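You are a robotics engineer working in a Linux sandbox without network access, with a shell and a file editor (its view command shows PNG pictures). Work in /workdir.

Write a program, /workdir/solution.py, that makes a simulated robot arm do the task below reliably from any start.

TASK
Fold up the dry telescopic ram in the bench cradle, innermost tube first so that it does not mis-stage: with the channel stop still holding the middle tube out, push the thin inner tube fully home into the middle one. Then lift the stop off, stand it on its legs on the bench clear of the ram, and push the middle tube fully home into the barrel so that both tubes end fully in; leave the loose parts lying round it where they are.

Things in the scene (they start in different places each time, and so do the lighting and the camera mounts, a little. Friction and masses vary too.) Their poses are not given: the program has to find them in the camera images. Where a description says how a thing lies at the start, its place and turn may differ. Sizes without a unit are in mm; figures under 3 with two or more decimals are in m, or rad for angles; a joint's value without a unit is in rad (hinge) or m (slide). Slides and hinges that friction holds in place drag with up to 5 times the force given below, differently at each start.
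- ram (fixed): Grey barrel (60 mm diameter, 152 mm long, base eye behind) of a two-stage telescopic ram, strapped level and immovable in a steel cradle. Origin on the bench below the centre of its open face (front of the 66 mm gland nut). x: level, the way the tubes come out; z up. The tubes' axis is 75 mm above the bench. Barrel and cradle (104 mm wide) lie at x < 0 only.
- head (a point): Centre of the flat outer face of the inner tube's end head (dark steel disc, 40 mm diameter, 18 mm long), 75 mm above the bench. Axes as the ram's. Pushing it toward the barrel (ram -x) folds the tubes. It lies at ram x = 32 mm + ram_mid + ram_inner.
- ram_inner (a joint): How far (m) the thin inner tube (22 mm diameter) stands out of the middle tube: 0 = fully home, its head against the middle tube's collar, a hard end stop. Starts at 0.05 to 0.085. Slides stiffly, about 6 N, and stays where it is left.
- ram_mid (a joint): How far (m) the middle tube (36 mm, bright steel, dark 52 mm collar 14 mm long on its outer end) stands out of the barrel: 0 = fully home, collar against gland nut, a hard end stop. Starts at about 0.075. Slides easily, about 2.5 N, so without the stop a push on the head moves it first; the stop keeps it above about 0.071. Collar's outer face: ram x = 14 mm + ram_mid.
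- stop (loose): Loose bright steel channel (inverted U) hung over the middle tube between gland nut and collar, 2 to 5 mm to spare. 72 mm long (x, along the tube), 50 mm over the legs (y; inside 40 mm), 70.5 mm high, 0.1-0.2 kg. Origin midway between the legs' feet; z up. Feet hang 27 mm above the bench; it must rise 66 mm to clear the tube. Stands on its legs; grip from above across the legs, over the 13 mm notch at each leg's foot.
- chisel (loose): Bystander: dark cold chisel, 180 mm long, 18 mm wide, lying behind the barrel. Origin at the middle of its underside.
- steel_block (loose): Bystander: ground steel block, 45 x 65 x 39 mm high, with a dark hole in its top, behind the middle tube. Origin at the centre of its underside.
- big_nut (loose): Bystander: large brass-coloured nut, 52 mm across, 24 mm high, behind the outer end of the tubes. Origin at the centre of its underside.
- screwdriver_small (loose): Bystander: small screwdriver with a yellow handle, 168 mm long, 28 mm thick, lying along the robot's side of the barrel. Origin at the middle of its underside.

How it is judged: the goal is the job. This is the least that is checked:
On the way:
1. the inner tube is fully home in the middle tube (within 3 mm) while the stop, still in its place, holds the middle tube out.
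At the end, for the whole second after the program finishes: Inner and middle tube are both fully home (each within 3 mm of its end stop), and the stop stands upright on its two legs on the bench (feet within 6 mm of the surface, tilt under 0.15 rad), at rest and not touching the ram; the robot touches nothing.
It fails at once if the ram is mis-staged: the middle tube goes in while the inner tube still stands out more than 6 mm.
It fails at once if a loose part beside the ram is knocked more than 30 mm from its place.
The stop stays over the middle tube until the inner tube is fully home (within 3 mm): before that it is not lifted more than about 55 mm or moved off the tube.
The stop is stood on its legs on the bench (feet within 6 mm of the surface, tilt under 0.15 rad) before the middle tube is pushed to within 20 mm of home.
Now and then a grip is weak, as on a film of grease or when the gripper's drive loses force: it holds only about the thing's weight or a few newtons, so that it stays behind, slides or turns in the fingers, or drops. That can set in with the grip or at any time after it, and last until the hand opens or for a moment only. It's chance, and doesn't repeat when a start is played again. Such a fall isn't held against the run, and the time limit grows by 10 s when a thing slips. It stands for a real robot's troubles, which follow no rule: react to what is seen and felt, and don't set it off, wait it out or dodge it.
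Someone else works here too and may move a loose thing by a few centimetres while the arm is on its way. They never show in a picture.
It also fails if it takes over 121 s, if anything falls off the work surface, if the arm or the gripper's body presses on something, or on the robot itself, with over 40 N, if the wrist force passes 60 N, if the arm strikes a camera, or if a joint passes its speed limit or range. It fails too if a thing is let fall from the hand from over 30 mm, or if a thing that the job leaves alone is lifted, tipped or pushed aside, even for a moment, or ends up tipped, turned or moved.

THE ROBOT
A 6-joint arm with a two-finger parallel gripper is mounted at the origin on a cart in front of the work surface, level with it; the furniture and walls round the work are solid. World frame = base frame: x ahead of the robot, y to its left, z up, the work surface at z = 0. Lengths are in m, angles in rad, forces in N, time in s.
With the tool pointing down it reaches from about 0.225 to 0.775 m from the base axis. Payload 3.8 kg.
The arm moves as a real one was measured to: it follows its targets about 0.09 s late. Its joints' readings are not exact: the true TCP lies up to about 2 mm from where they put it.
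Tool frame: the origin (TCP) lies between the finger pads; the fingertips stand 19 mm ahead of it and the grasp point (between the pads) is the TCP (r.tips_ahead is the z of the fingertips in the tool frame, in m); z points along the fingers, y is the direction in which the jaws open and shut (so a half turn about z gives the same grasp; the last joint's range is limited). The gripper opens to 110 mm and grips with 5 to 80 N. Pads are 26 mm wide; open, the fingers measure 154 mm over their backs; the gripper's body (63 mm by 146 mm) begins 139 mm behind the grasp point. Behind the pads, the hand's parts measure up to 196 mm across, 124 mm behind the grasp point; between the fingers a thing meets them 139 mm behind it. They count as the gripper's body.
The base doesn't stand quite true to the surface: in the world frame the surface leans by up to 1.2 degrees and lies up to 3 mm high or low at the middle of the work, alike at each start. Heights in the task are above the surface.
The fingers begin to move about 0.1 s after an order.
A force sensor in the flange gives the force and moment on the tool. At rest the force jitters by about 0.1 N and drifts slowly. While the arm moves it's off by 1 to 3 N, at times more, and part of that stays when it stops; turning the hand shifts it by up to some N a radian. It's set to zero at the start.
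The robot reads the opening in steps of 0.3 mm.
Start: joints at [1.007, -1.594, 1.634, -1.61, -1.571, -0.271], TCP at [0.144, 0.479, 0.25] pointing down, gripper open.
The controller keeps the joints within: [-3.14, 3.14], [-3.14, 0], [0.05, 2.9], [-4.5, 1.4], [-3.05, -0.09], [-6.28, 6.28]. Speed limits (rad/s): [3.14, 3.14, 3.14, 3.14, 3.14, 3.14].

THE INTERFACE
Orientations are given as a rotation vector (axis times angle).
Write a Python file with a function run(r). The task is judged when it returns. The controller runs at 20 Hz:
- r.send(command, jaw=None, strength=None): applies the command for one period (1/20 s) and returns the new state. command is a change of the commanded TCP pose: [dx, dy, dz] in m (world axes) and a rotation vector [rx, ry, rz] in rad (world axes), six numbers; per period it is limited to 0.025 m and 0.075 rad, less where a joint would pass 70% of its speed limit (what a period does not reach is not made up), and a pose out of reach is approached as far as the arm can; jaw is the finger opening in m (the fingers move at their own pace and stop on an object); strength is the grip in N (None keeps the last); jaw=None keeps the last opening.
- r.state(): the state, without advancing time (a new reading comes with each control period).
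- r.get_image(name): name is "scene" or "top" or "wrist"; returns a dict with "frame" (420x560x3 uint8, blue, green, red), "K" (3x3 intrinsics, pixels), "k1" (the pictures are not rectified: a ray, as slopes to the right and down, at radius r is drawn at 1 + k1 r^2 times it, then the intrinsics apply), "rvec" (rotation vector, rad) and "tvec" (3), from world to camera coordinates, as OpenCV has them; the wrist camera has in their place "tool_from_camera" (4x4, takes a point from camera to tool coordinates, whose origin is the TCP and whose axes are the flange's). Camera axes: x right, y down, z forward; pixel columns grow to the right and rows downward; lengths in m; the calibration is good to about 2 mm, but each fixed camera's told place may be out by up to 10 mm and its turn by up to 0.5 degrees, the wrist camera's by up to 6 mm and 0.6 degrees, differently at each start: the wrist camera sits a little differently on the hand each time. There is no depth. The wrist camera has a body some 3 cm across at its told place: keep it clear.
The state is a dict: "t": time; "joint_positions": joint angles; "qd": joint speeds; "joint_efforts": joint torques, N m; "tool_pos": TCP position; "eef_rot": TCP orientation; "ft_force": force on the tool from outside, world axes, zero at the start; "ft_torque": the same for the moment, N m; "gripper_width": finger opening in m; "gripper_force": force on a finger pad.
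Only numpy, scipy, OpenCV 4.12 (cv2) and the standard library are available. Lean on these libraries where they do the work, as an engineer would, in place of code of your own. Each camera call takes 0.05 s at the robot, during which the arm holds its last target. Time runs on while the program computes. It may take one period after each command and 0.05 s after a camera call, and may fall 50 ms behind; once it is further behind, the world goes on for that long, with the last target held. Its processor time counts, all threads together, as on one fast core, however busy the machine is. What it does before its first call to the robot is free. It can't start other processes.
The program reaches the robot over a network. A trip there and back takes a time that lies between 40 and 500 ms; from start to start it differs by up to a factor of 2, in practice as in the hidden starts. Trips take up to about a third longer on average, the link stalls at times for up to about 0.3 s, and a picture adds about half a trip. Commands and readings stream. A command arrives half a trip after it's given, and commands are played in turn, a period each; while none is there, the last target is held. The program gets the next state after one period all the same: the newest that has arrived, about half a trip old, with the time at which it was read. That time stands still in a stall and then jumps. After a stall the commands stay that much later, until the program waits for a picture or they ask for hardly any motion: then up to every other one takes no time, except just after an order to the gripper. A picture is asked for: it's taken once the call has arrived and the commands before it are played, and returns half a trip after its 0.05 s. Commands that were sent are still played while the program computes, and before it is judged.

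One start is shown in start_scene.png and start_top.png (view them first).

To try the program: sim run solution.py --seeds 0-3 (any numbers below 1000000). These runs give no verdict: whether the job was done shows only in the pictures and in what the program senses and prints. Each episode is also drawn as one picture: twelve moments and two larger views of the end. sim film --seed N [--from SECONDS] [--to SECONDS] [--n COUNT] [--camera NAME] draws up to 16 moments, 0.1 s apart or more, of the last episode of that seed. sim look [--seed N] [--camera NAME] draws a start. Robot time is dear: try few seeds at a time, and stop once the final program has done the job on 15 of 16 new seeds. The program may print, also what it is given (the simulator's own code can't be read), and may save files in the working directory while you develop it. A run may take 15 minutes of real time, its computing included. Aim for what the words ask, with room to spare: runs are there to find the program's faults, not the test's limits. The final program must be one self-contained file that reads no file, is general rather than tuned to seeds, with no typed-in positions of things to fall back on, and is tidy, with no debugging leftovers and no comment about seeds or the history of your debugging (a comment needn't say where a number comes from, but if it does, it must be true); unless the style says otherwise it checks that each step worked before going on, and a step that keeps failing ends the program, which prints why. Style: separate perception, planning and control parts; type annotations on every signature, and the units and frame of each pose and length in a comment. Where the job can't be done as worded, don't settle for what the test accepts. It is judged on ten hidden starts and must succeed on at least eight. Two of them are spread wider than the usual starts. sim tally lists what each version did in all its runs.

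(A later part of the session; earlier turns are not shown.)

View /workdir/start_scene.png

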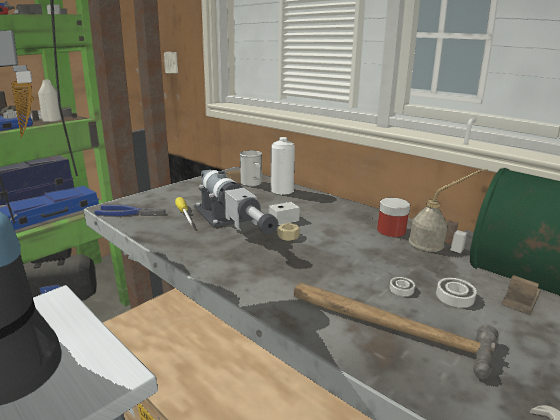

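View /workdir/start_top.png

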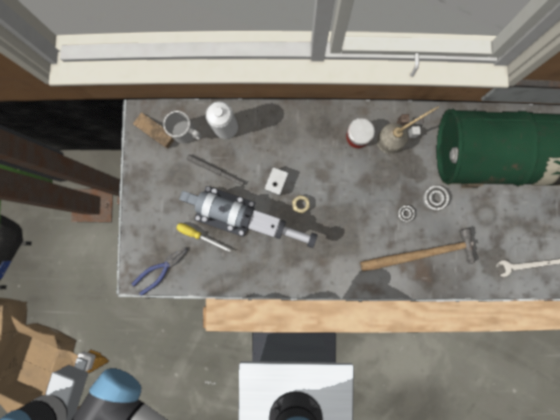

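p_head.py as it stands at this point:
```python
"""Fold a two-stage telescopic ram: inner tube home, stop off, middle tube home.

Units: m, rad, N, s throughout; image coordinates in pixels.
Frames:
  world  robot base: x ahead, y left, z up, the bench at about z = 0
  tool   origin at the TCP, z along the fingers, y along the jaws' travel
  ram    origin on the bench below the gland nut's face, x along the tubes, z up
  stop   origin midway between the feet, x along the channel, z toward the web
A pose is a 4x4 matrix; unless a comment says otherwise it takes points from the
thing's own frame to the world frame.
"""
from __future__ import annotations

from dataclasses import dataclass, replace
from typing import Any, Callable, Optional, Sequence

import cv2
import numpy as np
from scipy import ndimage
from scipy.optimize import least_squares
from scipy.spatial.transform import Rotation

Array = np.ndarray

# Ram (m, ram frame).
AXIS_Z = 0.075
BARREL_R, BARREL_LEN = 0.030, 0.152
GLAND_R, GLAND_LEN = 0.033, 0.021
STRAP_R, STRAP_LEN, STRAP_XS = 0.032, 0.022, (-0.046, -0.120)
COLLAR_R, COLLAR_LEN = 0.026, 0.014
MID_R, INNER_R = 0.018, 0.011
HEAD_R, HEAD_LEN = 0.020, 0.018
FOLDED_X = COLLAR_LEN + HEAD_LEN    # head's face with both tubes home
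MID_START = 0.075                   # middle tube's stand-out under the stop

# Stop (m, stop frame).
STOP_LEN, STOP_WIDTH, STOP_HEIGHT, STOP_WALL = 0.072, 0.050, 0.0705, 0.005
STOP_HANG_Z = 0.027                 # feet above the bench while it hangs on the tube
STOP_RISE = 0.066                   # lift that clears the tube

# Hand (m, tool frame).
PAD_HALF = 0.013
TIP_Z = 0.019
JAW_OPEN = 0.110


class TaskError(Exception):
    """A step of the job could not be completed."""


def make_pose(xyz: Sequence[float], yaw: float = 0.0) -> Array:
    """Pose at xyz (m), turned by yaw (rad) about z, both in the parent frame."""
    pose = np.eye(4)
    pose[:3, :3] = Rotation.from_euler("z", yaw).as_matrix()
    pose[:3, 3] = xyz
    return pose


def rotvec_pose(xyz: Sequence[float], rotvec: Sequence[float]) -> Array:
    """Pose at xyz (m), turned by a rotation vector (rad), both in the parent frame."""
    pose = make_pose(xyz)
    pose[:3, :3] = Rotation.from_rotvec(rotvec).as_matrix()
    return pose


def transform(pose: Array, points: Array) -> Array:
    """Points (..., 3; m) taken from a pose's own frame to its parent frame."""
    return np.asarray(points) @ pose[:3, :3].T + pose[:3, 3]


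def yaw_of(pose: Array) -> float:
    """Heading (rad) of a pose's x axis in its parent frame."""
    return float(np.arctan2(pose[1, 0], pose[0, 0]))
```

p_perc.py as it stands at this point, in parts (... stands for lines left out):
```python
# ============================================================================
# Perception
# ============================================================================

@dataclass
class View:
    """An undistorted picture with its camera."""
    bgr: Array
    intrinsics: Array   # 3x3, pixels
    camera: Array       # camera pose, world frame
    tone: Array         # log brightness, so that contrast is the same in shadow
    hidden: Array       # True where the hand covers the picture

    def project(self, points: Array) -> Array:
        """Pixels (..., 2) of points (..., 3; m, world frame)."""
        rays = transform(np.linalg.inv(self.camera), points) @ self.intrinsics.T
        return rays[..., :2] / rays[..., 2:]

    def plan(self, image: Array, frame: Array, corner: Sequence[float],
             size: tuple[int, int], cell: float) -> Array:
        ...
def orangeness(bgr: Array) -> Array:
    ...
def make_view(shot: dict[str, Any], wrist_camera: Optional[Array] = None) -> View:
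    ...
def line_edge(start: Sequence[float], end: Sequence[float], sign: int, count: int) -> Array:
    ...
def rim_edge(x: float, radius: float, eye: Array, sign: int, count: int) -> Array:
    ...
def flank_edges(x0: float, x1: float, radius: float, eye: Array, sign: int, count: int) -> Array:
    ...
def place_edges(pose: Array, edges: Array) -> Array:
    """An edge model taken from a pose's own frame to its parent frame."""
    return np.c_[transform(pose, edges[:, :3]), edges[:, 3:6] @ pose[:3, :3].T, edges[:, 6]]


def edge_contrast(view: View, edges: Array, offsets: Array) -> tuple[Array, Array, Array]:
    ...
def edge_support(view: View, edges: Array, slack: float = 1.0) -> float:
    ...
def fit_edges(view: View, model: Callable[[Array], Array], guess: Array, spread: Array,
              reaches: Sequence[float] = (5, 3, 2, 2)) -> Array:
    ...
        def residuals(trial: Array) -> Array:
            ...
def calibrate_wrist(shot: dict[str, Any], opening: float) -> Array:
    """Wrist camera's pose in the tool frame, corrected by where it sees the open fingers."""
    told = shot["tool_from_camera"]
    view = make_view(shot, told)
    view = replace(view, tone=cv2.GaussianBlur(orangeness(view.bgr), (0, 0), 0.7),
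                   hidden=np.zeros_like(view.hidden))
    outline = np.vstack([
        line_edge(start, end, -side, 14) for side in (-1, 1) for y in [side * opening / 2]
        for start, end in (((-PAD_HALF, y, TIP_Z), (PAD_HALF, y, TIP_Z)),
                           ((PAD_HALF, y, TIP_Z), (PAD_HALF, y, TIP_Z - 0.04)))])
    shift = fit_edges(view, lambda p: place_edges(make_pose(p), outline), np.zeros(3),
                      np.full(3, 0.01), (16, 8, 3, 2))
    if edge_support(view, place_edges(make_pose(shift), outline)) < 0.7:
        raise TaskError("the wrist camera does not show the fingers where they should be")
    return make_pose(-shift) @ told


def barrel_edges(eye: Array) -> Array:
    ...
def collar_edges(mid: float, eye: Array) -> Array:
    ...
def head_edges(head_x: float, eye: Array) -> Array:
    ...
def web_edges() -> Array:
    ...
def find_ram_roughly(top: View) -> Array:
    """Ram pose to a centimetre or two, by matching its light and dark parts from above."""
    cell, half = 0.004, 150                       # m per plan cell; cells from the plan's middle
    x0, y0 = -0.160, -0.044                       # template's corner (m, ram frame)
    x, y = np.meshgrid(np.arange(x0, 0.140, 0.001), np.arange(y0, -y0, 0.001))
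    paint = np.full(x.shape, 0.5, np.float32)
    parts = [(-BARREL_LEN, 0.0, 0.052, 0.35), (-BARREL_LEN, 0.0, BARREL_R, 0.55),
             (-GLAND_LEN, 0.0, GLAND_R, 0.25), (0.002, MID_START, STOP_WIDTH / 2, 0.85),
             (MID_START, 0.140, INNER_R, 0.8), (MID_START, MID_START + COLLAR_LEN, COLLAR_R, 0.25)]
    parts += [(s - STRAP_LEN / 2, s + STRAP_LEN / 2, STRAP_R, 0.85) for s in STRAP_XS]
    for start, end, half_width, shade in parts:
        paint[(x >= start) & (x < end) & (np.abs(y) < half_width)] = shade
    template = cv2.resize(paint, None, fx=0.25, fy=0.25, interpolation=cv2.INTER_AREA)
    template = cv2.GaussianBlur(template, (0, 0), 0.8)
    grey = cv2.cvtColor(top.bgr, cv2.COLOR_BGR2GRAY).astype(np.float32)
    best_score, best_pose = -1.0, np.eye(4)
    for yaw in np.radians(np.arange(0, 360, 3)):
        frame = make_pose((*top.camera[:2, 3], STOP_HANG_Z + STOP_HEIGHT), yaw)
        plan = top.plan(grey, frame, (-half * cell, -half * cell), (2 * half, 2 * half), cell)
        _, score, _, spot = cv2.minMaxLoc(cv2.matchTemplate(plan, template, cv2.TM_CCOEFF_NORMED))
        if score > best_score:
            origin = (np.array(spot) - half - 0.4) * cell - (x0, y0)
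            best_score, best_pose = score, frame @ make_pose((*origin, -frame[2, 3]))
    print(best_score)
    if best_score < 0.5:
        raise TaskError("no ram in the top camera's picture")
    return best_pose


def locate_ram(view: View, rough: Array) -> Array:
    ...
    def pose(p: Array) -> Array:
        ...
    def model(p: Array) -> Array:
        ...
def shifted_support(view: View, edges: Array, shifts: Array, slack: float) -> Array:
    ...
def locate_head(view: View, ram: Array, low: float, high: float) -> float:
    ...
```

```bash
cd /workdir; cat > solution.py <<'E'
"""Fold a two-stage telescopic ram: inner tube home, stop off, middle tube home.

Units: m, rad, N and s throughout; picture coordinates in pixels.
Frames:
  world  robot base: x ahead, y left, z up, the bench at about z = 0
  tool   origin at the TCP, z along the fingers, y along the jaws' travel
  ram    origin on the bench below the gland nut's face, x along the tubes, z up
  stop   origin midway between the feet, x along the channel, z toward the web
A pose is a 4x4 matrix. Unless a comment says otherwise it takes points from the
thing's own frame to the world frame.
"""
from __future__ import annotations

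from dataclasses import dataclass, replace
from itertools import product
from typing import Any, Callable, Optional, Sequence

import cv2
import numpy as np
from scipy import ndimage
from scipy.optimize import least_squares
from scipy.spatial.transform import Rotation

Array = np.ndarray

# Ram (m, ram frame).
AXIS_Z = 0.075
BARREL_R, BARREL_LEN = 0.030, 0.152
CRADLE_HALF, RAM_TAIL_X = 0.052, -0.200
GLAND_R, GLAND_LEN = 0.033, 0.021
STRAP_R, STRAP_LEN, STRAP_XS = 0.032, 0.022, (-0.046, -0.120)
COLLAR_R, COLLAR_LEN = 0.026, 0.014
INNER_R, HEAD_R, HEAD_LEN = 0.011, 0.020, 0.018
FOLDED_X = COLLAR_LEN + HEAD_LEN    # head's face with both tubes home
MID_OUT, INNER_OUT = 0.075, 0.085   # how far the tubes stand out at most at the start

# Stop (m, stop frame).
STOP_LEN, STOP_WIDTH, STOP_HEIGHT, STOP_WALL = 0.072, 0.050, 0.0705, 0.005
NOTCH_HALF, NOTCH_HEIGHT = 0.020, 0.013
STOP_HANG_Z = 0.027                 # feet above the bench while it hangs on the tube
STOP_CORNERS = np.array(list(product((-STOP_LEN / 2, STOP_LEN / 2),
                                     (-STOP_WIDTH / 2, STOP_WIDTH / 2), (0.0, STOP_HEIGHT))))

# Hand (m, tool frame).
PAD_HALF = 0.013
TIP_Z = 0.019
JAW_OPEN = 0.110

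X, Y, Z = np.eye(3)


class TaskError(Exception):
    """A step of the job could not be completed."""


def make_pose(xyz: Sequence[float], rotvec: Sequence[float] = (0.0, 0.0, 0.0)) -> Array:
    """Pose at xyz (m), turned by a rotation vector (rad), both in the parent frame."""
    pose = np.eye(4)
    pose[:3, :3] = Rotation.from_rotvec(np.array(rotvec, float)).as_matrix()
    pose[:3, 3] = xyz
    return pose


def transform(pose: Array, points: Array) -> Array:
    """Points (..., 3; m) taken from a pose's own frame to its parent frame."""
    return np.asarray(points) @ pose[:3, :3].T + pose[:3, 3]


def to_local(pose: Array, points: Array) -> Array:
    """Points (..., 3; m) taken from a pose's parent frame to its own frame."""
    return (np.asarray(points) - pose[:3, 3]) @ pose[:3, :3]


def turn_between(start: Array, end: Array) -> Array:
    """Rotation vector (rad, parent frame) that turns one pose into another."""
    return Rotation.from_matrix(end[:3, :3] @ start[:3, :3].T).as_rotvec()


def raised(pose: Array, height: float) -> Array:
    """The pose moved up by height (m, world frame)."""
    return make_pose(height * Z) @ pose


def lowest_z(stop: Array) -> float:
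    """World z (m) of the lowest corner of the stop at that pose."""
    return float(transform(stop, STOP_CORNERS)[:, 2].min())


def resting_pose(up: Array) -> Array:
    """The stop lying on z = 0, centred on the origin, with its own axis `up` pointing up."""
    pose = make_pose(np.zeros(3), Rotation.align_vectors([Z], [up])[0].as_rotvec())
    corners = transform(pose, STOP_CORNERS)
    pose[:3, 3] = -np.r_[corners[:, :2].mean(axis=0), corners[:, 2].min()]
    return pose


def hanging_pose(ram: Array) -> Array:
    """The stop hanging on the middle tube, against the gland nut."""
    return ram @ make_pose((STOP_LEN / 2, 0.0, STOP_HANG_Z))


# ============================================================================
# Perception: pictures and edge fitting
# ============================================================================

@dataclass
class View:
    """An undistorted picture with its camera."""
    bgr: Array
    tone: Array         # log brightness, so that shadows keep their contrast; NaN where hidden
    intrinsics: Array   # 3x3, pixels
    camera: Array       # camera pose, world frame

    def eye(self, pose: Array) -> Array:
        """The camera's position (m) in a pose's own frame."""
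        return to_local(pose, self.camera[:3, 3])

    def project(self, points: Array) -> Array:
        """Pixels (..., 2) of points (..., 3; m, world frame)."""
        rays = to_local(self.camera, points) @ self.intrinsics.T
        return rays[..., :2] / rays[..., 2:]

    def plan(self, image: Array, frame: Array, half: int, cell: float) -> Array:
        """The image laid on the xy plane of the pose `frame`, NaN where out of sight.

        Columns run along x and rows along y, `cell` (m) apart, the origin at (half, half).
        """
        grid = np.array([[cell, 0, -half * cell], [0, cell, -half * cell], [0, 0, 0], [0, 0, 1]])
        homography = self.intrinsics @ (np.linalg.inv(self.camera) @ frame @ grid)[:3]
        return cv2.warpPerspective(image.astype(np.float32), homography, (2 * half + 1,) * 2,
                                   flags=cv2.INTER_LINEAR | cv2.WARP_INVERSE_MAP,
                                   borderValue=float("nan"))


def make_view(shot: dict[str, Any], camera: Optional[Array] = None) -> View:
    """View of a shot; camera is its pose if the shot does not tell it (the wrist camera)."""
    bgr = cv2.undistort(shot["frame"], shot["K"], np.array([shot["k1"], 0.0, 0.0, 0.0]))
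    # The blue channel tells grey steel from the orange fingers best.
    tone = cv2.GaussianBlur(np.log(bgr[..., 0].astype(np.float32) + 25.0), (0, 0), 0.7)
    if camera is None:
        camera = np.linalg.inv(make_pose(shot["tvec"], shot["rvec"]))
    return View(bgr, tone, shot["K"], camera)


def warmth(bgr: Array) -> Array:
    """0 on grey things, up to 1 on orange or yellow ones, whatever the light."""
    blue, _, red = cv2.split(bgr.astype(np.float32))
    return np.clip((red - blue) / (red + blue + 10.0) / 0.55, 0.0, 1.0)


def hide_hand(view: View) -> View:
    """A wrist view without the fingers and the hand, which reach in from its lower edge."""
    hand = warmth(view.bgr) > 0.7
    hand[:len(hand) // 2] = False
    hand[int(0.94 * len(hand))] = True
    hand = ndimage.maximum_filter(np.maximum.accumulate(hand, axis=0), 7)
    return replace(view, tone=np.where(hand, np.float32(np.nan), view.tone))


# An edge model is an (N, 7) array with, for each sample, a point (m), a unit tangent and a sign:
# +1 if the camera sees the brighter side left of the tangent, -1 if right, 0 if it may be either.
FULL_CONTRAST = 0.12    # step in tone that counts as a clear edge


def line_edge(start: Sequence[float], end: Sequence[float], sign: int, count: int) -> Array:
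    """Edge model of a straight line between two points (m, any one frame)."""
    span = np.subtract(end, start)
    points = start + np.outer((np.arange(count) + 0.5) / count, span)
    return np.c_[points, np.tile([*span / np.linalg.norm(span), sign], (count, 1))]


def place_edges(pose: Array, edges: Array) -> Array:
    """An edge model taken from a pose's own frame to its parent frame."""
    return np.c_[transform(pose, edges[:, :3]), edges[:, 3:6] @ pose[:3, :3].T, edges[:, 6]]


def edge_contrast(view: View, edges: Array, offsets: Array) -> tuple[Array, Array, Array]:
    """Contrast across a world-frame edge model, at offsets (pixels) to the left of each sample.

    Returns the contrast (N, offsets; NaN where out of sight), the pixels and their left normals.
    """
    pixels = view.project(edges[:, :3])
    along = view.project(edges[:, :3] + 1e-4 * edges[:, 3:6]) - pixels
    normals = along[:, ::-1] * [1, -1] / (np.linalg.norm(along, axis=1, keepdims=True) + 1e-9)
    spots = (pixels[:, None] + normals[:, None] * offsets[:, None]).astype(np.float32)
    step = normals[:, None].astype(np.float32)
    left, right = (cv2.remap(view.tone, spots + side * step, None, cv2.INTER_LINEAR,
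                             borderValue=float("nan")) for side in (1, -1))
    signs = edges[:, 6:]
    return np.where(signs == 0, np.abs(left - right), signs * (left - right)), pixels, normals


def shifted_support(view: View, edges: Array, shifts: Array, slack: float) -> Array:
    """How well (0..1) the picture bears out a world-frame edge model, to within slack (pixels),
    for each of the shifts (M, 3; m, world frame)."""
    scores = []
    for batch in np.array_split(shifts, len(shifts) * len(edges) // 25000 + 1):
        moved = np.tile(edges, (len(batch), 1, 1))
        moved[..., :3] += batch[:, None]
        contrast = edge_contrast(view, moved.reshape(-1, 7), np.linspace(-slack, slack, 3))[0]
        merit = np.clip(contrast.max(axis=1) / FULL_CONTRAST, 0.0, 1.0).reshape(len(batch), -1)
        seen = np.maximum(np.isfinite(merit).sum(axis=1), 0.6 * len(edges))
        scores.append(np.nansum(merit, axis=1) / seen)
    return np.concatenate(scores)


def support(view: View, edges: Array) -> float:
    """How well (0..1) the picture bears out a world-frame edge model where it lies."""
    return float(shifted_support(view, edges, np.zeros((1, 3)), 0.7)[0])


def fit_edges(view: View, model: Callable[[Array], Array], guess: Array, spread: Array,
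              reaches: Sequence[float] = (5, 3, 2, 2)) -> Array:
    """Parameters that lay the world-frame edge model model(parameters) on the picture's edges.

    spread is the doubt in each parameter of the guess; reaches (pixels) are the search
    distances of the successive rounds.
    """
    params = np.array(guess, float)
    for reach in reaches:
        offsets = np.arange(-reach, reach + 0.01, 0.25)
        contrast, pixels, normals = edge_contrast(view, model(params), offsets)
        usable = np.isfinite(contrast).all(axis=1)
        contrast = np.nan_to_num(contrast)
        best = contrast.argmax(axis=1)
        weights = np.clip(contrast.max(axis=1) / FULL_CONTRAST, 0.0, 1.0)
        weights *= usable & (best > 0) & (best < len(offsets) - 1)
        targets = pixels + normals * offsets[best, None]

        def residuals(trial: Array) -> Array:
            misses = ((view.project(model(trial)[:, :3]) - targets) * normals).sum(axis=1)
            return np.r_[weights * misses, 0.5 * (trial - guess) / spread]

        params = least_squares(residuals, params, x_scale=spread, loss="cauchy",
                               f_scale=0.25 * reach, max_nfev=6).x
    return params


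def calibrate_wrist(shot: dict[str, Any], opening: float) -> Optional[Array]:
    """Wrist camera's pose in the tool frame, corrected by where it sees the open fingers
    (opening in m); None if it does not see them well."""
    told = shot["tool_from_camera"]
    view = make_view(shot, told)
    view = replace(view, tone=cv2.GaussianBlur(warmth(view.bgr), (0, 0), 0.7))
    lines = []
    for side in (-1, 1):
        corner = np.array([PAD_HALF, side * opening / 2, TIP_Z])
        lines += [line_edge(corner - 2 * PAD_HALF * X, corner, -side, 14),
                  line_edge(corner, corner - 0.04 * Z, -side, 14)]

    def model(shift: Array) -> Array:
        return place_edges(make_pose(shift), np.vstack(lines))

    shift = fit_edges(view, model, np.zeros(3), np.full(3, 0.01), (16, 8, 3, 2))
    return make_pose(-shift) @ told if support(view, model(shift)) > 0.7 else None


# ============================================================================
# Perception: the ram
# ============================================================================

def rim_edge(x: float, radius: float, eye: Array, sign: int, count: int) -> Array:
    """The side of a rim round the tubes' axis that faces the eye (all m, ram frame);
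    sign is +1 if it is brighter toward +x."""
    angle = np.arctan2(eye[1], eye[2] - AXIS_Z) + np.linspace(-1.0, 1.0, count)
    sin, cos, one = np.sin(angle), np.cos(angle), np.ones(count)
    return np.c_[x * one, radius * sin, AXIS_Z + radius * cos, 0 * one, -cos, sin, sign * one]


def flank_edges(x0: float, x1: float, radius: float, eye: Array, sign: int, count: int) -> Array:
    """Both outlines of a cylinder on the tubes' axis (all m, ram frame);
    sign is +1 if it is brighter than its background."""
    towards = np.arctan2(eye[1], eye[2] - AXIS_Z)
    graze = np.arccos(radius / np.hypot(eye[1], eye[2] - AXIS_Z))
    edges = []
    for side in (-1, 1):
        y, z = radius * np.sin(towards + side * graze), radius * np.cos(towards + side * graze)
        edges.append(line_edge((x0, y, AXIS_Z + z), (x1, y, AXIS_Z + z), -side * sign, count))
    return np.vstack(edges)


def ram_edges(eye: Array) -> Array:
    """Edge model of the extended ram as seen from the eye (m, ram frame)."""
    front, rear = STRAP_XS
    collar_x = MID_OUT + COLLAR_LEN
    straps = [rim_edge(x + side * STRAP_LEN / 2, STRAP_R, eye, -side, 12)
              for x in STRAP_XS for side in (-1, 1)]
    return np.vstack([*straps,
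                      rim_edge(-GLAND_LEN, GLAND_R, eye, -1, 12),
                      flank_edges(rear + 0.015, front - 0.015, BARREL_R, eye, 1, 14),
                      flank_edges(-GLAND_LEN, 0.0, GLAND_R, eye, -1, 5),
                      flank_edges(MID_OUT, collar_x, COLLAR_R, eye, 0, 5),
                      flank_edges(collar_x + 0.008, collar_x + 0.045, INNER_R, eye, 1, 16)])


def find_ram_roughly(top: View) -> Optional[Array]:
    """Ram pose to a centimetre or two, from its light and dark parts seen from above."""
    cell, half = 0.004, 150     # m; cells
    x0, y0 = -0.160, -0.044     # template's corner (m, ram frame)
    x, y = np.meshgrid(np.arange(x0, 0.140, cell / 4), np.arange(y0, -y0, cell / 4))
    paint = np.full(x.shape, 0.5, np.float32)
    parts = [(-BARREL_LEN, 0.0, CRADLE_HALF, 0.35), (-BARREL_LEN, 0.0, BARREL_R, 0.55),
             (-GLAND_LEN, 0.0, GLAND_R, 0.25), (0.002, MID_OUT, STOP_WIDTH / 2, 0.85),
             (MID_OUT, 0.140, INNER_R, 0.8), (MID_OUT, MID_OUT + COLLAR_LEN, COLLAR_R, 0.25)]
    parts += [(s - STRAP_LEN / 2, s + STRAP_LEN / 2, STRAP_R, 0.85) for s in STRAP_XS]
    for start, end, half_width, shade in parts:
        paint[(x >= start) & (x < end) & (np.abs(y) < half_width)] = shade
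    template = cv2.resize(paint, None, fx=0.25, fy=0.25, interpolation=cv2.INTER_AREA)
    template = cv2.GaussianBlur(template, (0, 0), 0.8)
    grey = cv2.cvtColor(top.bgr, cv2.COLOR_BGR2GRAY)
    best_score, best_pose = 0.5, None
    for yaw in np.radians(np.arange(0, 360, 2)):
        frame = make_pose((*top.camera[:2, 3], STOP_HANG_Z + STOP_HEIGHT), yaw * Z)
        plan = np.nan_to_num(top.plan(grey, frame, half, cell)).astype(np.uint8)
        match = cv2.matchTemplate(plan.astype(np.float32), template, cv2.TM_CCOEFF_NORMED)
        _, score, _, spot = cv2.minMaxLoc(match)
        if score > best_score:
            origin = (np.array(spot) - half - 0.4) * cell - (x0, y0)
            best_score, best_pose = score, frame @ make_pose((*origin, -frame[2, 3]))
    return best_pose


def locate_ram(view: View, rough: Array) -> Optional[Array]:
    """Ram pose from a wrist view of it with the stop in place, given a rough pose."""
    fixed = ram_edges(view.eye(rough))
    web = place_edges(make_pose((MID_OUT / 2, 0.0, STOP_HANG_Z)), STOP_FACES[0][1])

    def model(p: Array) -> Array:
        """p: the ram's shift (m) and yaw (rad), then the stop's x and y play (m); ram frame."""
        parts = np.vstack([fixed, place_edges(make_pose((*p[4:], 0.0)), web)])
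        return place_edges(rough @ make_pose(p[:3], p[3] * Z), parts)

    steps = np.arange(-0.027, 0.028, 0.003)
    shifts = np.array(list(product(steps, steps, [0.0])))
    trials = []
    for yaw in np.radians(np.arange(-7.5, 7.6, 1.5)):
        edges = model(np.array([0, 0, 0, yaw, 0, 0]))[::2]
        scores = shifted_support(view, edges, shifts @ rough[:3, :3].T, 2.0)
        trials.append((scores.max(), [*shifts[scores.argmax()], yaw, 0.0, 0.0]))
    p = fit_edges(view, model, np.array(max(trials)[1]),
                  np.array([0.01, 0.01, 0.002, 0.05, 0.001, 0.001]))
    return rough @ make_pose(p[:3], p[3] * Z) if support(view, model(p)) > 0.6 else None


def locate_head(view: View, ram: Array) -> float:
    """Ram x (m) of the head's face while the inner tube stands out."""
    eye = view.eye(ram)
    edges = np.vstack([flank_edges(-HEAD_LEN, 0.0, HEAD_R, eye, 0, 6),
                       rim_edge(0.0, HEAD_R, eye, 0, 14),
                       rim_edge(-HEAD_LEN, INNER_R, eye, -1, 10)])
    xs = FOLDED_X + MID_OUT + np.arange(0.03, INNER_OUT + 0.03, 0.0005)
    scores = shifted_support(view, place_edges(ram, edges), np.outer(xs, ram[:3, 0]), 0.5)
    return float(xs[ndimage.gaussian_filter1d(scores, 1.5).argmax()])


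# ============================================================================
# Perception: the stop and the bench
# ============================================================================

STOP_SEEN = 0.6     # support above which the stop counts as seen


def outline(corners: Sequence[Sequence[float]]) -> Array:
    """Edge model of a closed polygon (m, any one frame), a sample every 4 mm."""
    ends = np.array(corners)
    return np.vstack([line_edge(a, b, 0, max(1, round(np.linalg.norm(b - a) / 0.004)))
                      for a, b in zip(ends, np.roll(ends, -1, axis=0))])


def stop_faces() -> list[tuple[Array, Array]]:
    """Outward normal and edge model of each outer face of the stop (stop frame), web first."""
    x, y, h = STOP_LEN / 2, STOP_WIDTH / 2, STOP_HEIGHT
    inner, roof = y - STOP_WALL, h - STOP_WALL
    leg = [(-x, 0), (-NOTCH_HALF, 0), (-NOTCH_HALF, NOTCH_HEIGHT), (NOTCH_HALF, NOTCH_HEIGHT),
           (NOTCH_HALF, 0), (x, 0), (x, h), (-x, h)]
    end = [(-y, 0), (-inner, 0), (-inner, roof), (inner, roof), (inner, 0), (y, 0), (y, h), (-y, h)]
    feet = [outline([(-x, s * y, 0), (x, s * y, 0), (x, s * inner, 0), (-x, s * inner, 0)])
            for s in (-1, 1)]
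    faces = [(Z, outline([(-x, -y, h), (x, -y, h), (x, y, h), (-x, y, h)])), (-Z, np.vstack(feet))]
    faces += [(s * Y, outline([(a, s * y, b) for a, b in leg])) for s in (1, -1)]
    faces += [(s * X, outline([(s * x, a, b) for a, b in end])) for s in (1, -1)]
    return faces


STOP_FACES = stop_faces()


def stop_edges(view: View, stop: Array) -> Array:
    """Edge model (stop frame) of those faces that the view shows of a stop at that pose."""
    eye = view.eye(stop)
    sights = [eye - edges[:, :3].mean(axis=0) for _, edges in STOP_FACES]
    return np.vstack([edges for (normal, edges), sight in zip(STOP_FACES, sights)
                      if normal @ sight > 0.35 * np.linalg.norm(sight)])


def stop_support(views: Sequence[View], stop: Array) -> float:
    """How well (0..1) the views bear out a stop at that pose."""
    return float(np.mean([support(v, place_edges(stop, stop_edges(v, stop))) for v in views]))


def fit_stop(view: View, stop: Array, frame: Array, spread: Sequence[float]) -> Array:
    """Stop pose refined from a close guess. spread is the doubt in its shift (m) and turn (rad)
    along and about the axes of the pose `frame`; 0 holds that one fixed."""
    edges = place_edges(np.linalg.inv(frame) @ stop, stop_edges(view, stop))
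    free = np.eye(6)[np.array(spread) > 0]

    def moved(p: Array) -> Array:
        return frame @ make_pose(*np.split(p @ free, 2))

    p = fit_edges(view, lambda q: place_edges(moved(q), edges), np.zeros(len(free)),
                  free @ spread, (4, 2, 2))
    return moved(p) @ np.linalg.inv(frame) @ stop


def fit_lying_stop(view: View, stop: Array) -> Array:
    """Pose of a stop that lies flat on the bench, refined from a close guess."""
    return fit_stop(view, stop, make_pose(stop[:3, 3]), (0.005, 0.005, 0.001, 0, 0, 0.1))


def find_guided_stop(view: View, stop: Array, frame: Array, x_range: tuple[float, float],
                     z_range: tuple[float, float]) -> Array:
    """Pose of a stop that may have slid from `stop` along x and z of the pose `frame` (ranges
    in m) and turned about its y: one between the fingers, or astride the tube."""
    shifts = np.array(list(product(np.arange(*x_range, 0.003), [0.0], np.arange(*z_range, 0.003))))
    world_shifts = shifts @ frame[:3, :3].T
    trials = []
    for pitch in np.linspace(-0.8, 0.8, 21):
        turned = frame @ make_pose(np.zeros(3), pitch * Y) @ np.linalg.inv(frame) @ stop
        edges = place_edges(turned, stop_edges(view, turned))[::2]
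        scores = shifted_support(view, edges, world_shifts, 1.5)
        scores -= np.linalg.norm(shifts, axis=1) + 0.1 * abs(pitch)
        trials.append((scores.max(), make_pose(world_shifts[scores.argmax()]) @ turned))
    guesses = [stop] + [pose for _, pose in sorted(trials, key=lambda trial: -trial[0])[:3]]
    fits = [fit_stop(view, pose, frame, (0.005, 0.001, 0.005, 0, 0.1, 0.01)) for pose in guesses]
    scores = np.array([stop_support([view], pose) for pose in fits])
    scores[0] += 0.05   # in doubt, it has not moved
    return fits[scores.argmax()]


def find_stop_on_tube(view: View, ram: Array) -> Array:
    """Most likely pose of a stop astride the middle tube, seated or wedged."""
    seated = hanging_pose(ram)
    found = find_guided_stop(view, seated, seated @ make_pose(STOP_HEIGHT / 2 * Z),
                             (-0.015, 0.022), (-0.003, 0.075))
    off = np.linalg.norm(transform(found, STOP_CORNERS) - transform(seated, STOP_CORNERS), axis=1)
    return seated if off.max() < 0.007 else found


def find_stops_on_bench(views: Sequence[View], ram: Array) -> list[Array]:
    """Likely poses of a stop lying near the ram, on whichever face."""
    cell, half, reach = 0.002, 130, 22      # m; cells; cells from the template's middle
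    centre = transform(ram, (STOP_LEN, 0.0, 0.0))
    tones = [cv2.GaussianBlur(view.tone, (0, 0), 0.8) for view in views]
    poses = []
    for up, face in (STOP_FACES[i] for i in (0, 1, 2, 4)):
        rest = resting_pose(up)
        face = place_edges(rest, face)
        spots = np.round(face[:, :2] / cell).astype(int) + reach
        templates = np.zeros((2, 2 * reach + 1, 2 * reach + 1), np.float32)
        templates[(np.abs(face[:, 3]) > 0.5).astype(int), spots[:, 1], spots[:, 0]] = 1.0
        trials = []
        for yaw in np.radians(np.arange(0, 180 if up[2] else 360, 5)):
            frame = make_pose(centre, yaw * Z)
            scores = np.zeros((2 * half + 1,) * 2, np.float32)
            for view, tone in zip(views, tones):
                plan = view.plan(tone, raised(frame, face[0, 2]), half, cell)
                slopes = np.abs(np.nan_to_num(np.gradient(plan)[::-1]))
                for axis in (0, 1):
                    merit = np.clip((slopes[axis] - slopes[1 - axis]) / 0.05, 0.0, 1.0)
                    scores += cv2.filter2D(merit, -1, templates[axis])
            _, score, _, spot = cv2.minMaxLoc(scores)
            trials.append((score, frame @ make_pose((*(np.array(spot) - half) * cell, 0.0)) @ rest))
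        poses += [pose for _, pose in sorted(trials, key=lambda trial: -trial[0])[:4]]
    return [fit_lying_stop(views[-1], pose) for pose in poses]


MAP_CELL, MAP_HALF = 0.003, 130     # bench maps: m per cell; cells from the ram's origin


def bench_clutter(top: View, ram: Array) -> Array:
    """Bench map (see View.plan, ram frame): True on the outlines of things and of the bench."""
    plan = cv2.GaussianBlur(top.plan(top.tone, ram, MAP_HALF, MAP_CELL), (0, 0), 0.7)
    slope = np.nan_to_num(np.hypot(*np.gradient(plan)), nan=1.0)
    labels, _ = ndimage.label(slope > 0.05, np.ones((3, 3)))
    return np.isin(labels, labels[slope > 0.09])


def loose_parts(view: View, ram: Array) -> Array:
    """Bench map from a wrist view: True on yellow or thin bright things, which no shadow mimics."""
    tone = view.plan(view.tone, raised(ram, 0.01), MAP_HALF, MAP_CELL)
    seen = ndimage.binary_erosion(np.isfinite(tone), iterations=3)
    thin = cv2.morphologyEx(np.nan_to_num(tone), cv2.MORPH_TOPHAT, np.ones((4, 4), np.uint8)) > 0.3
    warm = view.plan(warmth(view.bgr), raised(ram, 0.01), MAP_HALF, MAP_CELL) > 0.5
    labels, _ = ndimage.label(seen & (thin | warm), np.ones((3, 3)))
    return (labels > 0) & (np.bincount(labels.ravel())[labels] >= 8)


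# ============================================================================
# Planning
# ============================================================================

PUSH_ROOM = 0.025   # m between the fingers and the head when they come down in front of it
JAW_ROOM = 0.028    # m by which the jaws stand wider than the stop


@dataclass
class Grasp:
    """How to take the stop, and how to put it down again."""
    tool: Array         # tool pose, world frame
    width: float        # m between the pads once they hold it
    next_up: Array      # stop-frame axis that is to point up when it is put down


def hand_over(ram: Array, x: float, y: float, z: float) -> Array:
    """Tool pose at (x, y, z) (m, ram frame): fingers down, jaws across the tubes."""
    return ram @ make_pose((x, y, z), np.pi * X)


def ram_distance(ram: Array, points: Array) -> Array:
    """Distance (m) of points (N, 3; m, world frame) from the ram with its inner tube home."""
    x, y, z = to_local(ram, points).T
    radial = np.hypot(y, z - AXIS_Z)
    behind = np.maximum(x, RAM_TAIL_X - x)
    barrel = np.maximum(behind, radial - GLAND_R - 0.010)
    cradle = np.max([behind + 0.010, np.abs(y) - CRADLE_HALF, z - AXIS_Z - 0.010], axis=0)
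    tubes = np.max([-x, x - FOLDED_X - MID_OUT, radial - COLLAR_R], axis=0)
    return np.min([barrel, cradle, tubes], axis=0)


def hand_points(opening: float) -> Array:
    """Points (m, tool frame) on the fingers, hand, camera and wrist at that opening (m)."""
    points = []
    for depth in np.linspace(0.0, 0.143, 12):
        thickness = np.interp(depth, (0.0, 0.05, 0.143), (0.005, 0.022, 0.043))
        points += [(x, side * (opening / 2 + back), TIP_Z - depth) for x in (-PAD_HALF, PAD_HALF)
                   for side in (-1, 1) for back in (0.0, thickness)]
    points += product((-0.032, 0.032), np.linspace(-0.08, 0.08, 5), (-0.139, -0.175, -0.21))
    points += product((-0.10, -0.06), (-0.02, 0.02), (-0.18, -0.225))
    points += product((-0.05, 0.05), (-0.05, 0.05), (-0.26, -0.31, -0.36))
    return np.array(points)


def hand_merit(ram: Array, tool: Array, opening: float, present: Array) -> float:
    """Merit (m) of a tool pose: its room from ram and bench, also on the way in, less a little
    for leaning the wrist toward the robot's base and for turning from the present tool pose."""
    points = transform(tool, hand_points(opening))
    path = np.vstack([points - back * tool[:3, 2] for back in (0.0, 0.02, 0.04, 0.06)])
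    room = min(ram_distance(ram, path).min(), points[:, 2].min() - ram[2, 3], 0.010)
    lean = max(0.0, tool[:2, 2] @ tool[:2, 3] / np.linalg.norm(tool[:2, 3]) - 0.3)
    return room - 0.008 * lean - 0.001 * np.linalg.norm(turn_between(present, tool))


def plan_grasp(ram: Array, stop: Array, present: Array) -> Grasp:
    """Best grasp of the stop from the present tool pose. One that has fallen over is taken at
    a slant, so that a quarter turn of the hand brings it on its feet, or one face nearer."""
    up = max((normal for normal, _ in STOP_FACES), key=lambda normal: stop[2, :3] @ normal)
    # Each way: jaw axis, next axis up, grasp point (m); stop frame.
    if up[2] > 0:
        ways = [(Y, Z, 0.045 * Z), (X, Z, 0.060 * Z)]
    elif up[2] < 0:
        ways = [(Y, side * X, 0.030 * Z + side * 0.012 * X) for side in (-1, 1)]
    elif up[0]:
        ways = [(Y, Z, 0.045 * Z + 0.010 * up)]
    else:
        ways = [(X, Z, 0.061 * Z + 0.016 * up)]
    options = []
    for (jaw, next_up, point), slant, flip in product(ways, np.radians([45, 35, 25]), (1, -1)):
        approach = -(np.cos(slant) * up + np.sin(slant) * next_up)
        approach /= np.linalg.norm(approach)
        local = make_pose(point)
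        local[:3, :3] = np.c_[np.cross(flip * jaw, approach), flip * jaw, approach]
        grasp = Grasp(stop @ local, STOP_LEN if jaw[0] else STOP_WIDTH, next_up)
        merit = hand_merit(ram, grasp.tool, grasp.width + JAW_ROOM, present)
        options.append((merit - 0.005 * jaw[0] + 0.002 * slant, grasp))
    grasp = max(options, key=lambda option: option[0])[1]
    if ram_distance(ram, transform(grasp.tool, hand_points(grasp.width + JAW_ROOM))).min() < 0.0:
        raise TaskError("the ram is in the way of every grasp of the stop")
    return grasp


def plan_spot(ram: Array, clutter: Array) -> Array:
    """Point on the bench (m, world frame) near the ram with the most room for the stop."""
    y, x = (np.mgrid[:len(clutter), :len(clutter)] - MAP_HALF) * MAP_CELL
    points = transform(ram, np.stack([x, y, 0 * x], axis=-1))
    barrel = (x > RAM_TAIL_X) & (x < 0) & (np.abs(y) < CRADLE_HALF)
    lane = (x >= 0) & (x < FOLDED_X + MID_OUT + PUSH_ROOM + 2 * PAD_HALF) & (np.abs(y) < COLLAR_R)
    room = ndimage.distance_transform_edt(~(clutter | barrel | lane)) * MAP_CELL
    # The bench is the open ground that reaches up to the tubes.
    labels, _ = ndimage.label(room > 0.015)
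    beside = ndimage.distance_transform_edt(~lane) * MAP_CELL < 0.06
    bench = np.isin(labels, labels[beside & (labels > 0)])
    radius = np.linalg.norm(points[..., :2], axis=-1)
    usable = bench & (room > 0.055) & (radius > 0.3) & (radius < 0.72)
    if not usable.any():
        raise TaskError("no free place on the bench for the stop")
    merit = np.minimum(room, 0.095) - 0.15 * np.hypot(x - STOP_LEN, y)
    return points[usable][merit[usable].argmax()]


def plan_rest(ram: Array, spot: Array, grasp: Grasp, held: Array, present: Array) -> Array:
    """Stop pose at the spot (m, world frame) that suits the hand best, given the stop's pose
    `held` in the tool frame and the present tool pose."""
    rest = resting_pose(grasp.next_up)
    poses = [make_pose(spot, yaw * Z) @ rest for yaw in np.radians(np.arange(0, 360, 3))]
    return max(poses, key=lambda pose: hand_merit(ram, pose @ np.linalg.inv(held),
                                                  grasp.width + JAW_ROOM, present))


def stands_clear(ram: Array, stop: Array) -> bool:
    """Whether a stop at that pose is on its feet, off the ram and out of the fingers' lane."""
    points = transform(stop, np.vstack([edges[:, :3] for _, edges in STOP_FACES]))
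    x, y, _ = to_local(ram, points).T
    in_lane = (x > 0) & (x < FOLDED_X + MID_OUT + PUSH_ROOM + 0.04) & (np.abs(y) < COLLAR_R + 0.005)
    return bool(stop[2, 2] > 0.99 and abs(lowest_z(stop) - ram[2, 3]) < 0.012
                and not in_lane.any() and ram_distance(ram, points).min() > 0.005)


# ============================================================================
# Control
# ============================================================================

PERIOD = 0.05           # s
TURN_SPEED = 1.0        # rad/s
SIDE_STIFFNESS = 7500   # N/m, about what the arm shows when it pushes sideways


class Arm:
    """Cartesian moves, gripper and cameras. Readings arrive late, so every move that is meant
    to end in contact goes through creep()."""

    def __init__(self, robot: Any) -> None:
        self.robot = robot
        self.state: dict[str, Any] = robot.state()
        self.target = self.pose()               # commanded tool pose, world frame
        self.bias = np.zeros(3)                 # N, world frame
        self.mount: Optional[Array] = None      # wrist camera pose, tool frame

    def pose(self) -> Array:
        """Measured tool pose, world frame."""
        return make_pose(self.state["tool_pos"], self.state["eef_rot"])

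    def force(self) -> Array:
        """Force on the tool since the last tare (N, world frame)."""
        return self.state["ft_force"] - self.bias

    def opening(self) -> float:
        """Measured finger opening (m)."""
        return self.state["gripper_width"]

    def step(self, pose: Array, jaw: Optional[float] = None,
             strength: Optional[float] = None) -> None:
        """Command a tool pose (world frame), opening (m) and grip (N) for one period."""
        change = np.r_[pose[:3, 3] - self.target[:3, 3], turn_between(self.target, pose)]
        self.state = self.robot.send(change, jaw=jaw, strength=strength)
        self.target = pose

    def hold(self, seconds: float) -> None:
        """Keep the commanded pose."""
        for _ in range(round(seconds / PERIOD)):
            self.step(self.target)

    def move(self, goal: Array, speed: float = 0.3, jaw: Optional[float] = None,
             abort: Callable[[], bool] = lambda: False) -> bool:
        """Go straight to a tool pose (world frame) at up to speed (m/s); False if aborted."""
        start = self.target
        shift, turn = goal[:3, 3] - start[:3, 3], turn_between(start, goal)
        distance = np.linalg.norm(shift)
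        ramp = 0.3      # s
        cruise = max(distance / speed, np.linalg.norm(turn) / TURN_SPEED, min(ramp, 100 * distance))
        steps = max(1, int(np.ceil(cruise / PERIOD)))
        ease = np.hanning(min(steps, round(ramp / PERIOD)) + 2)[1:-1]
        pace = np.convolve(np.ones(steps), ease)
        for share in np.cumsum(pace) / pace.sum():
            pose = make_pose(np.zeros(3), share * turn) @ start
            pose[:3, 3] = start[:3, 3] + share * shift
            self.step(pose, jaw)
            if abort():
                return False
        return True

    def settle(self) -> None:
        """Wait until the readings show the arm at rest at the commanded pose, or held off it."""
        still_since = self.state["t"]
        for _ in range(round(3.0 / PERIOD)):
            self.step(self.target)
            if np.abs(self.state["qd"]).max() > 0.02:
                still_since = self.state["t"]
            arrived = np.linalg.norm(self.target[:3, 3] - self.state["tool_pos"]) < 0.0004
            if self.state["t"] - still_since > (0.04 if arrived else 0.5):
                return

    def tare(self) -> None:
        """Come to rest in free space and take the force there as zero."""
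        self.settle()
        if np.linalg.norm(self.target[:3, 3] - self.state["tool_pos"]) > 0.003:
            raise TaskError("the arm is blocked or cannot reach its target")
        self.bias = self.state["ft_force"]

    def creep(self, direction: Array, distance: float, lead: float, limit: float,
              abort: Callable[[], bool] = lambda: False) -> bool:
        """Advance along a unit direction (world frame) by up to distance (m); True as soon as
        that is resisted with limit (N). The command never runs more than lead (m) ahead of the
        measured pose, which bounds the force however late the readings are."""
        start, done = self.target, 0.0
        deadline = self.state["t"] + 4.0 + distance / 0.0015
        while self.state["t"] < deadline and not abort():
            if -self.force() @ direction > limit:
                return True
            reached = (self.state["tool_pos"] - start[:3, 3]) @ direction
            if reached > distance - 0.0005:
                break
            done = max(done, min(done + 0.006 * PERIOD, reached + lead, distance))
            self.step(make_pose(done * direction) @ start)
        return False

    def set_jaw(self, opening: float) -> None:
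        """Open or shut the empty fingers to opening (m) and wait for them."""
        for _ in range(round(2.5 / PERIOD)):
            self.step(self.target, jaw=opening)
            if abs(self.opening() - opening) < 0.003:
                return
        raise TaskError("the fingers are blocked")

    def grip(self, strength: float) -> None:
        """Shut the fingers with strength (N) and wait until they stop."""
        start = width = self.opening()
        changed = self.state["t"]
        for _ in range(round(2.5 / PERIOD)):
            self.step(self.target, jaw=0.0, strength=strength)
            if abs(self.opening() - width) > 0.0005:
                width, changed = self.opening(), self.state["t"]
            if width < start - 0.005 and self.state["t"] - changed > 0.2:
                return

    def shot(self, name: str) -> dict[str, Any]:
        """Picture from a camera, once the arm has come to rest."""
        self.hold(0.3)
        shot = self.robot.get_image(name)
        self.state = self.robot.state()
        return shot

    def look(self) -> View:
        """View from the calibrated wrist camera."""
        shot = self.shot("wrist")
        return make_view(shot, self.pose() @ self.mount)


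# ============================================================================
# The job
# ============================================================================

SAFE_Z = 0.160      # m, ram frame: TCP height at which the fingers clear everything
CARRY_Z = 0.112     # m, ram frame: height at which the stop's underside clears the ram
GRIP = 25.0         # N
LANDING_GRIP = 12.0  # N; the stop would slide in the fingers rather than load the wrist
ATTEMPTS = 5


class Job:
    """The steps of the job, each of them checked."""

    def __init__(self, arm: Arm) -> None:
        self.arm = arm
        self.ram = np.eye(4)                    # ram pose, world frame
        self.clutter = np.zeros((0, 0), bool)   # bench map, ram frame

    def report(self, text: str) -> None:
        """Print a line of progress."""
        print(f"{self.arm.state['t']:5.1f} s  {text}")

    def travel(self, goal: Array, jaw: Optional[float] = None) -> None:
        """Take the empty hand to a tool pose (world frame) above the ram's height."""
        below = self.ram[2, 3] + SAFE_Z - self.arm.target[2, 3]
        if below > 0.002:
            self.arm.move(raised(self.arm.target, below), 0.2)
        self.arm.move(goal, jaw=jaw)

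    def look_from(self, x: float, y: float, z: float) -> View:
        """Wrist view with the open hand at (x, y, z) (m, ram frame)."""
        self.travel(hand_over(self.ram, x, y, z), JAW_OPEN)
        return hide_hand(self.arm.look())

    def find_ram(self) -> float:
        """Find the ram and map the bench round it; returns the ram x (m) of the head's face."""
        top = make_view(self.arm.shot("top"))
        rough = find_ram_roughly(top)
        if rough is None:
            raise TaskError("no ram in the top camera's picture")
        for x, y, z in ((0.09, 0.0, 0.22), (0.06, -0.03, 0.24), (0.11, 0.02, 0.26)):
            self.arm.move(hand_over(rough, x, y, z))
            shot = self.arm.shot("wrist")
            self.arm.mount = calibrate_wrist(shot, self.arm.opening())
            if self.arm.mount is None:
                continue
            view = hide_hand(make_view(shot, self.arm.pose() @ self.arm.mount))
            ram = locate_ram(view, rough)
            if ram is not None:
                self.ram = ram
                top = replace(top, camera=make_pose(ram[:3, 3] - rough[:3, 3]) @ top.camera)
                self.clutter = bench_clutter(top, ram)
                return locate_head(view, ram)
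        raise TaskError("the wrist camera does not show the ram with its stop")

    def push_home(self, tube: str, from_x: float, home_x: float) -> float:
        """Push the head with the side of the shut fingers, from beyond from_x to the end stop
        expected at home_x; returns where that was felt (all m, ram x of the head's face)."""
        arm, inward = self.arm, -self.ram[:3, 0]

        def pusher(head_x: float, z: float = AXIS_Z) -> Array:
            return hand_over(self.ram, head_x + PAD_HALF, 0.0, z)

        def head_x() -> float:
            return to_local(self.ram, arm.state["tool_pos"])[0] - PAD_HALF

        loads: list[float] = []

        def overloaded() -> bool:
            loads.append(-arm.force() @ inward)
            return loads[-1] > 38.0

        self.travel(pusher(from_x + PUSH_ROOM, SAFE_Z), jaw=0.0)
        arm.move(pusher(from_x + PUSH_ROOM), 0.12)
        arm.tare()
        arm.move(pusher(home_x + 0.002), 0.022, abort=overloaded)
        drag = float(np.median(loads[-20:]))
        arm.settle()
        for limit in (min(drag + 10.0, 42.0), 42.0):
            bend = (arm.target[:3, 3] - arm.state["tool_pos"]) @ inward
            lead = bend + (limit + 5.0 + arm.force() @ inward) / SIDE_STIFFNESS
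            room = head_x() - home_x + 0.012 - bend
            blocked = arm.creep(inward, room, lead, limit)
            felt_x = head_x()
            if not blocked or felt_x < home_x + 0.003:
                break
        arm.move(pusher(felt_x + 0.012), 0.05)
        arm.move(pusher(felt_x + 0.012, SAFE_Z), 0.2)
        if not blocked or abs(felt_x - home_x) > 0.005:
            raise TaskError(f"the {tube} tube's end stop was not felt where it should be "
                            f"({1000 * (felt_x - home_x):+.0f} mm)")
        self.report(f"{tube} tube home: drag {drag:.0f} N, "
                    f"end stop {1000 * (felt_x - home_x):+.1f} mm from where it was expected")
        return felt_x

    def look_at(self, stop: Array) -> View:
        """Wrist view of a stop expected at that pose."""
        x, y, _ = to_local(self.ram, transform(stop, STOP_HEIGHT / 2 * Z))
        return self.look_from(x + 0.06, y, 0.18)

    def find_stop(self, expected: Array) -> Array:
        """Pose of the stop: looked for where it is expected, then all round the ram."""
        view = self.look_at(expected)
        if lowest_z(expected) > self.ram[2, 3] + STOP_HANG_Z / 2:
            stop = find_stop_on_tube(view, self.ram)
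        else:
            stop = fit_lying_stop(view, expected)
        if stop_support([view], stop) > 0.75:
            return stop
        for x in (0.14, 0.08, 0.22):
            views = [self.look_from(x, y, 0.24) for y in (0.03, -0.10)]
            poses = [find_stop_on_tube(views[0], self.ram), stop]
            poses += find_stops_on_bench(views, self.ram)
            stop = max(poses, key=lambda pose: stop_support(views, pose))
            if stop_support(views, stop) > STOP_SEEN:
                on_bench = lowest_z(stop) < self.ram[2, 3] + STOP_HANG_Z / 2
                return fit_lying_stop(self.look_at(stop), stop) if on_bench else stop
        raise TaskError("the stop is nowhere to be seen")

    def stop_in_hand(self, held: Array) -> tuple[Array, View]:
        """The stop's pose in the tool frame, last known as `held`, and the view it was seen in."""
        view, tool = self.arm.look(), self.arm.pose()
        stop = find_guided_stop(view, tool @ held, tool, (-0.018, 0.019), (-0.006, 0.046))
        seen = stop_support([view], stop) > STOP_SEEN
        return (np.linalg.inv(tool) @ stop if seen else held), view

    def release(self, grasp: Grasp) -> None:
        """Open the fingers and draw them back."""
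        self.arm.set_jaw(grasp.width + JAW_ROOM)
        self.arm.move(self.arm.target @ make_pose(-0.06 * Z), 0.15)

    def dropped(self, grasp: Grasp) -> bool:
        """Whether the fingers have shut further than the stop would let them."""
        return self.arm.opening() < grasp.width - 0.008

    def pick_up(self, stop: Array, grasp: Grasp) -> Optional[Array]:
        """Lift the stop clear of the ram; its pose in the tool frame, or None if it slipped."""
        arm = self.arm
        before = grasp.tool @ make_pose(-0.06 * Z)
        self.travel(raised(before, max(0.0, self.ram[2, 3] + SAFE_Z - before[2, 3])),
                    grasp.width + JAW_ROOM)
        if grasp.tool[2, 2] > -0.99:
            arm.move(before, 0.15)
        arm.move(grasp.tool, 0.08)
        arm.tare()
        arm.grip(GRIP)

        def troubled() -> bool:
            return self.dropped(grasp) or np.linalg.norm(arm.force()) > 30.0

        # A grip that slips in a short first lift can still be given up without a fall.
        held = np.linalg.inv(grasp.tool) @ stop
        if abs(arm.opening() - grasp.width) < 0.006:
            lifted = arm.move(raised(grasp.tool, 0.018), 0.03, abort=troubled)
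            held, _ = self.stop_in_hand(held)
            if lifted and lowest_z(arm.target @ held) - lowest_z(stop) > 0.010:
                rise = self.ram[2, 3] + CARRY_Z - lowest_z(arm.target @ held)
                arm.move(raised(arm.target, rise), 0.06, abort=troubled)
                if not self.dropped(grasp):
                    return held
        self.release(grasp)
        return None

    def put_down(self, grasp: Grasp, held: Array) -> Array:
        """Carry the stop, at `held` in the tool frame, to a free spot and set it down; returns
        the pose in which it is expected. Ends early if it drops."""
        arm, bench_z = self.arm, self.ram[2, 3]

        def dropped() -> bool:
            return self.dropped(grasp)

        held, view = self.stop_in_hand(held)
        if dropped():
            return hanging_pose(self.ram)
        parts = loose_parts(hide_hand(view), self.ram)
        spot = plan_spot(self.ram, self.clutter | parts)
        rest = plan_rest(self.ram, spot, grasp, held, arm.target)
        landing = rest @ np.linalg.inv(held)
        # Above this height (m) fingers that have lost the stop would shut over its top.
        escape = transform(rest, STOP_CORNERS)[:, 2].max() - transform(landing, TIP_Z * Z)[2]
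        high = raised(arm.target, max(0.0, bench_z + CARRY_Z - lowest_z(arm.target @ held)))
        across = make_pose((*(landing - high)[:2, 3], 0.0)) @ high
        route = [high, across, raised(landing, high[2, 3] - landing[2, 3]),
                 raised(landing, max(escape, 0.03) + 0.008)]
        if not all(arm.move(pose, 0.15, abort=dropped) for pose in route):
            return rest
        arm.tare()
        touched = arm.creep(-Z, 0.014, 0.002, 5.0, dropped)
        held, _ = self.stop_in_hand(held)
        if dropped():
            return rest
        arm.step(arm.target, strength=LANDING_GRIP)
        if not touched:
            arm.move(raised(rest @ np.linalg.inv(held), 0.007), 0.05, abort=dropped)
            arm.settle()
            arm.creep(-Z, 0.018, 0.0015, 5.0, dropped)
        if not dropped() and lowest_z(arm.target @ held) > bench_z + 0.015:
            raise TaskError("something is in the way under the stop")
        self.release(grasp)
        return rest

    def stand_stop_aside(self) -> None:
        """Take the stop off the tube and see it standing clear, whatever befalls it on the way."""
        stop = self.find_stop(hanging_pose(self.ram))
        for _ in range(ATTEMPTS):
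            grasp = plan_grasp(self.ram, stop, self.arm.target)
            held = self.pick_up(stop, grasp)
            if held is None:
                self.report("the grip on the stop did not hold")
            else:
                stop = self.put_down(grasp, held)
                self.report("the stop fell" if self.dropped(grasp) else "the stop is set down")
            stop = self.find_stop(stop)
            if stands_clear(self.ram, stop):
                self.report("the stop stands on its legs, clear of the ram")
                return
        raise TaskError(f"the stop is not standing clear after {ATTEMPTS} attempts")

    def fold(self) -> None:
        """The whole job."""
        head_x = max(self.find_ram(), FOLDED_X + MID_OUT + INNER_OUT - PUSH_ROOM / 2)
        head_x = self.push_home("inner", head_x, FOLDED_X + STOP_LEN)
        self.stand_stop_aside()
        self.push_home("middle", head_x, head_x - STOP_LEN)
        self.arm.settle()


def run(r: Any) -> None:
    """Entry point: fold the ram, or say why not."""
    try:
        Job(Arm(r)).fold()
    except TaskError as error:
        print(f"Stopped: {error}")
E
cat > t2.py <<'E'
from solution import *
import pickle,glob,time,sys
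np.set_printoptions(precision=4,suppress=True)
def draw(v,E,sc=1.5):
    im=cv2.resize(v.bgr,None,fx=sc,fy=sc,interpolation=cv2.INTER_CUBIC)
    for p in v.project(E[:,:3]): cv2.circle(im,tuple(np.round((p+.5)*sc-.5).astype(int).tolist()),1,(0,0,255),-1)
    return im
def tp(im): return make_pose(im['state']['tool_pos'],im['state']['eef_rot'])
def showmap(top,ram,cl,parts,spot):
    g=np.nan_to_num(top.plan(top.bgr[...,1],ram,MAP_HALF,MAP_CELL)).astype(np.uint8);g=cv2.cvtColor(g,cv2.COLOR_GRAY2BGR)
    g[cl,2]=255;g[parts]=(255,0,0);g=cv2.resize(g,None,fx=2,fy=2,interpolation=cv2.INTER_NEAREST)
    p=(to_local(ram,spot)[:2]/MAP_CELL+MAP_HALF)*2;cv2.circle(g,(int(p[0]),int(p[1])),30,(0,255,0),1);return g[::-1]
if __name__=='__main__':
  I=[];M=[]
  for f in sorted(glob.glob('d/p1*')+glob.glob('d/r_*')):
    o=pickle.load(open(f,'rb'))
    if 'r_' in f:o=o[1]
    W=[s for s in o if s['name']=='wrist'];top=make_view(o[0]);rough=find_ram_roughly(top)
    m=calibrate_wrist(W[0],.1104);V=[make_view(s,tp(s)@m) for s in W]
    ram=locate_ram(hide_hand(V[0]),rough);print(f,ram[:3,3],locate_head(hide_hand(V[0]),ram))
    top=replace(top,camera=make_pose(ram[:3,3]-rough[:3,3])@top.camera);cl=bench_clutter(top,ram);parts=loose_parts(hide_hand(V[3 if 'r_' in f else 1]),ram)
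    spot=plan_spot(ram,cl|parts);print('spot',to_local(ram,spot));M.append(showmap(top,ram,cl,parts,spot))
    if 'r_' not in f: continue
    t=time.process_time();s=find_stop_on_tube(hide_hand(V[1]),ram);print('tube',to_local(ram,s[:3,3]),stop_support([hide_hand(V[1])],s),time.process_time()-t)
    g=plan_grasp(ram,s,tp(W[1]));print(np.linalg.inv(ram)@g.tool);held=np.linalg.inv(g.tool)@s
    for k in (2,3):
        t=time.process_time();T=tp(W[k]);s=find_guided_stop(V[k],T@held,T,(-.018,.019),(-.006,.046));print('hand',to_local(T,s[:3,3]),turn_between(T@held,s),stop_support([V[k]],s),time.process_time()-t)
    I.append(draw(V[3],place_edges(s,stop_edges(V[3],s))))
    t=time.process_time();vs=[hide_hand(V[k]) for k in (5,4)];P=find_stops_on_bench(vs,ram);sc=[stop_support(vs,p) for p in P];print(np.round(sc,2),time.process_time()-t);s=P[np.argmax(sc)];print(to_local(ram,s[:3,3]),stands_clear(ram,s),stop_support(vs[1:],s))
    I.append(draw(V[4],place_edges(s,stop_edges(V[4],s))))
  cv2.imwrite('m.png',np.hstack(M));cv2.imwrite('m0.png',np.vstack([np.hstack(I[:2]),np.hstack(I[2:])]))
E
python3 t2.py
```

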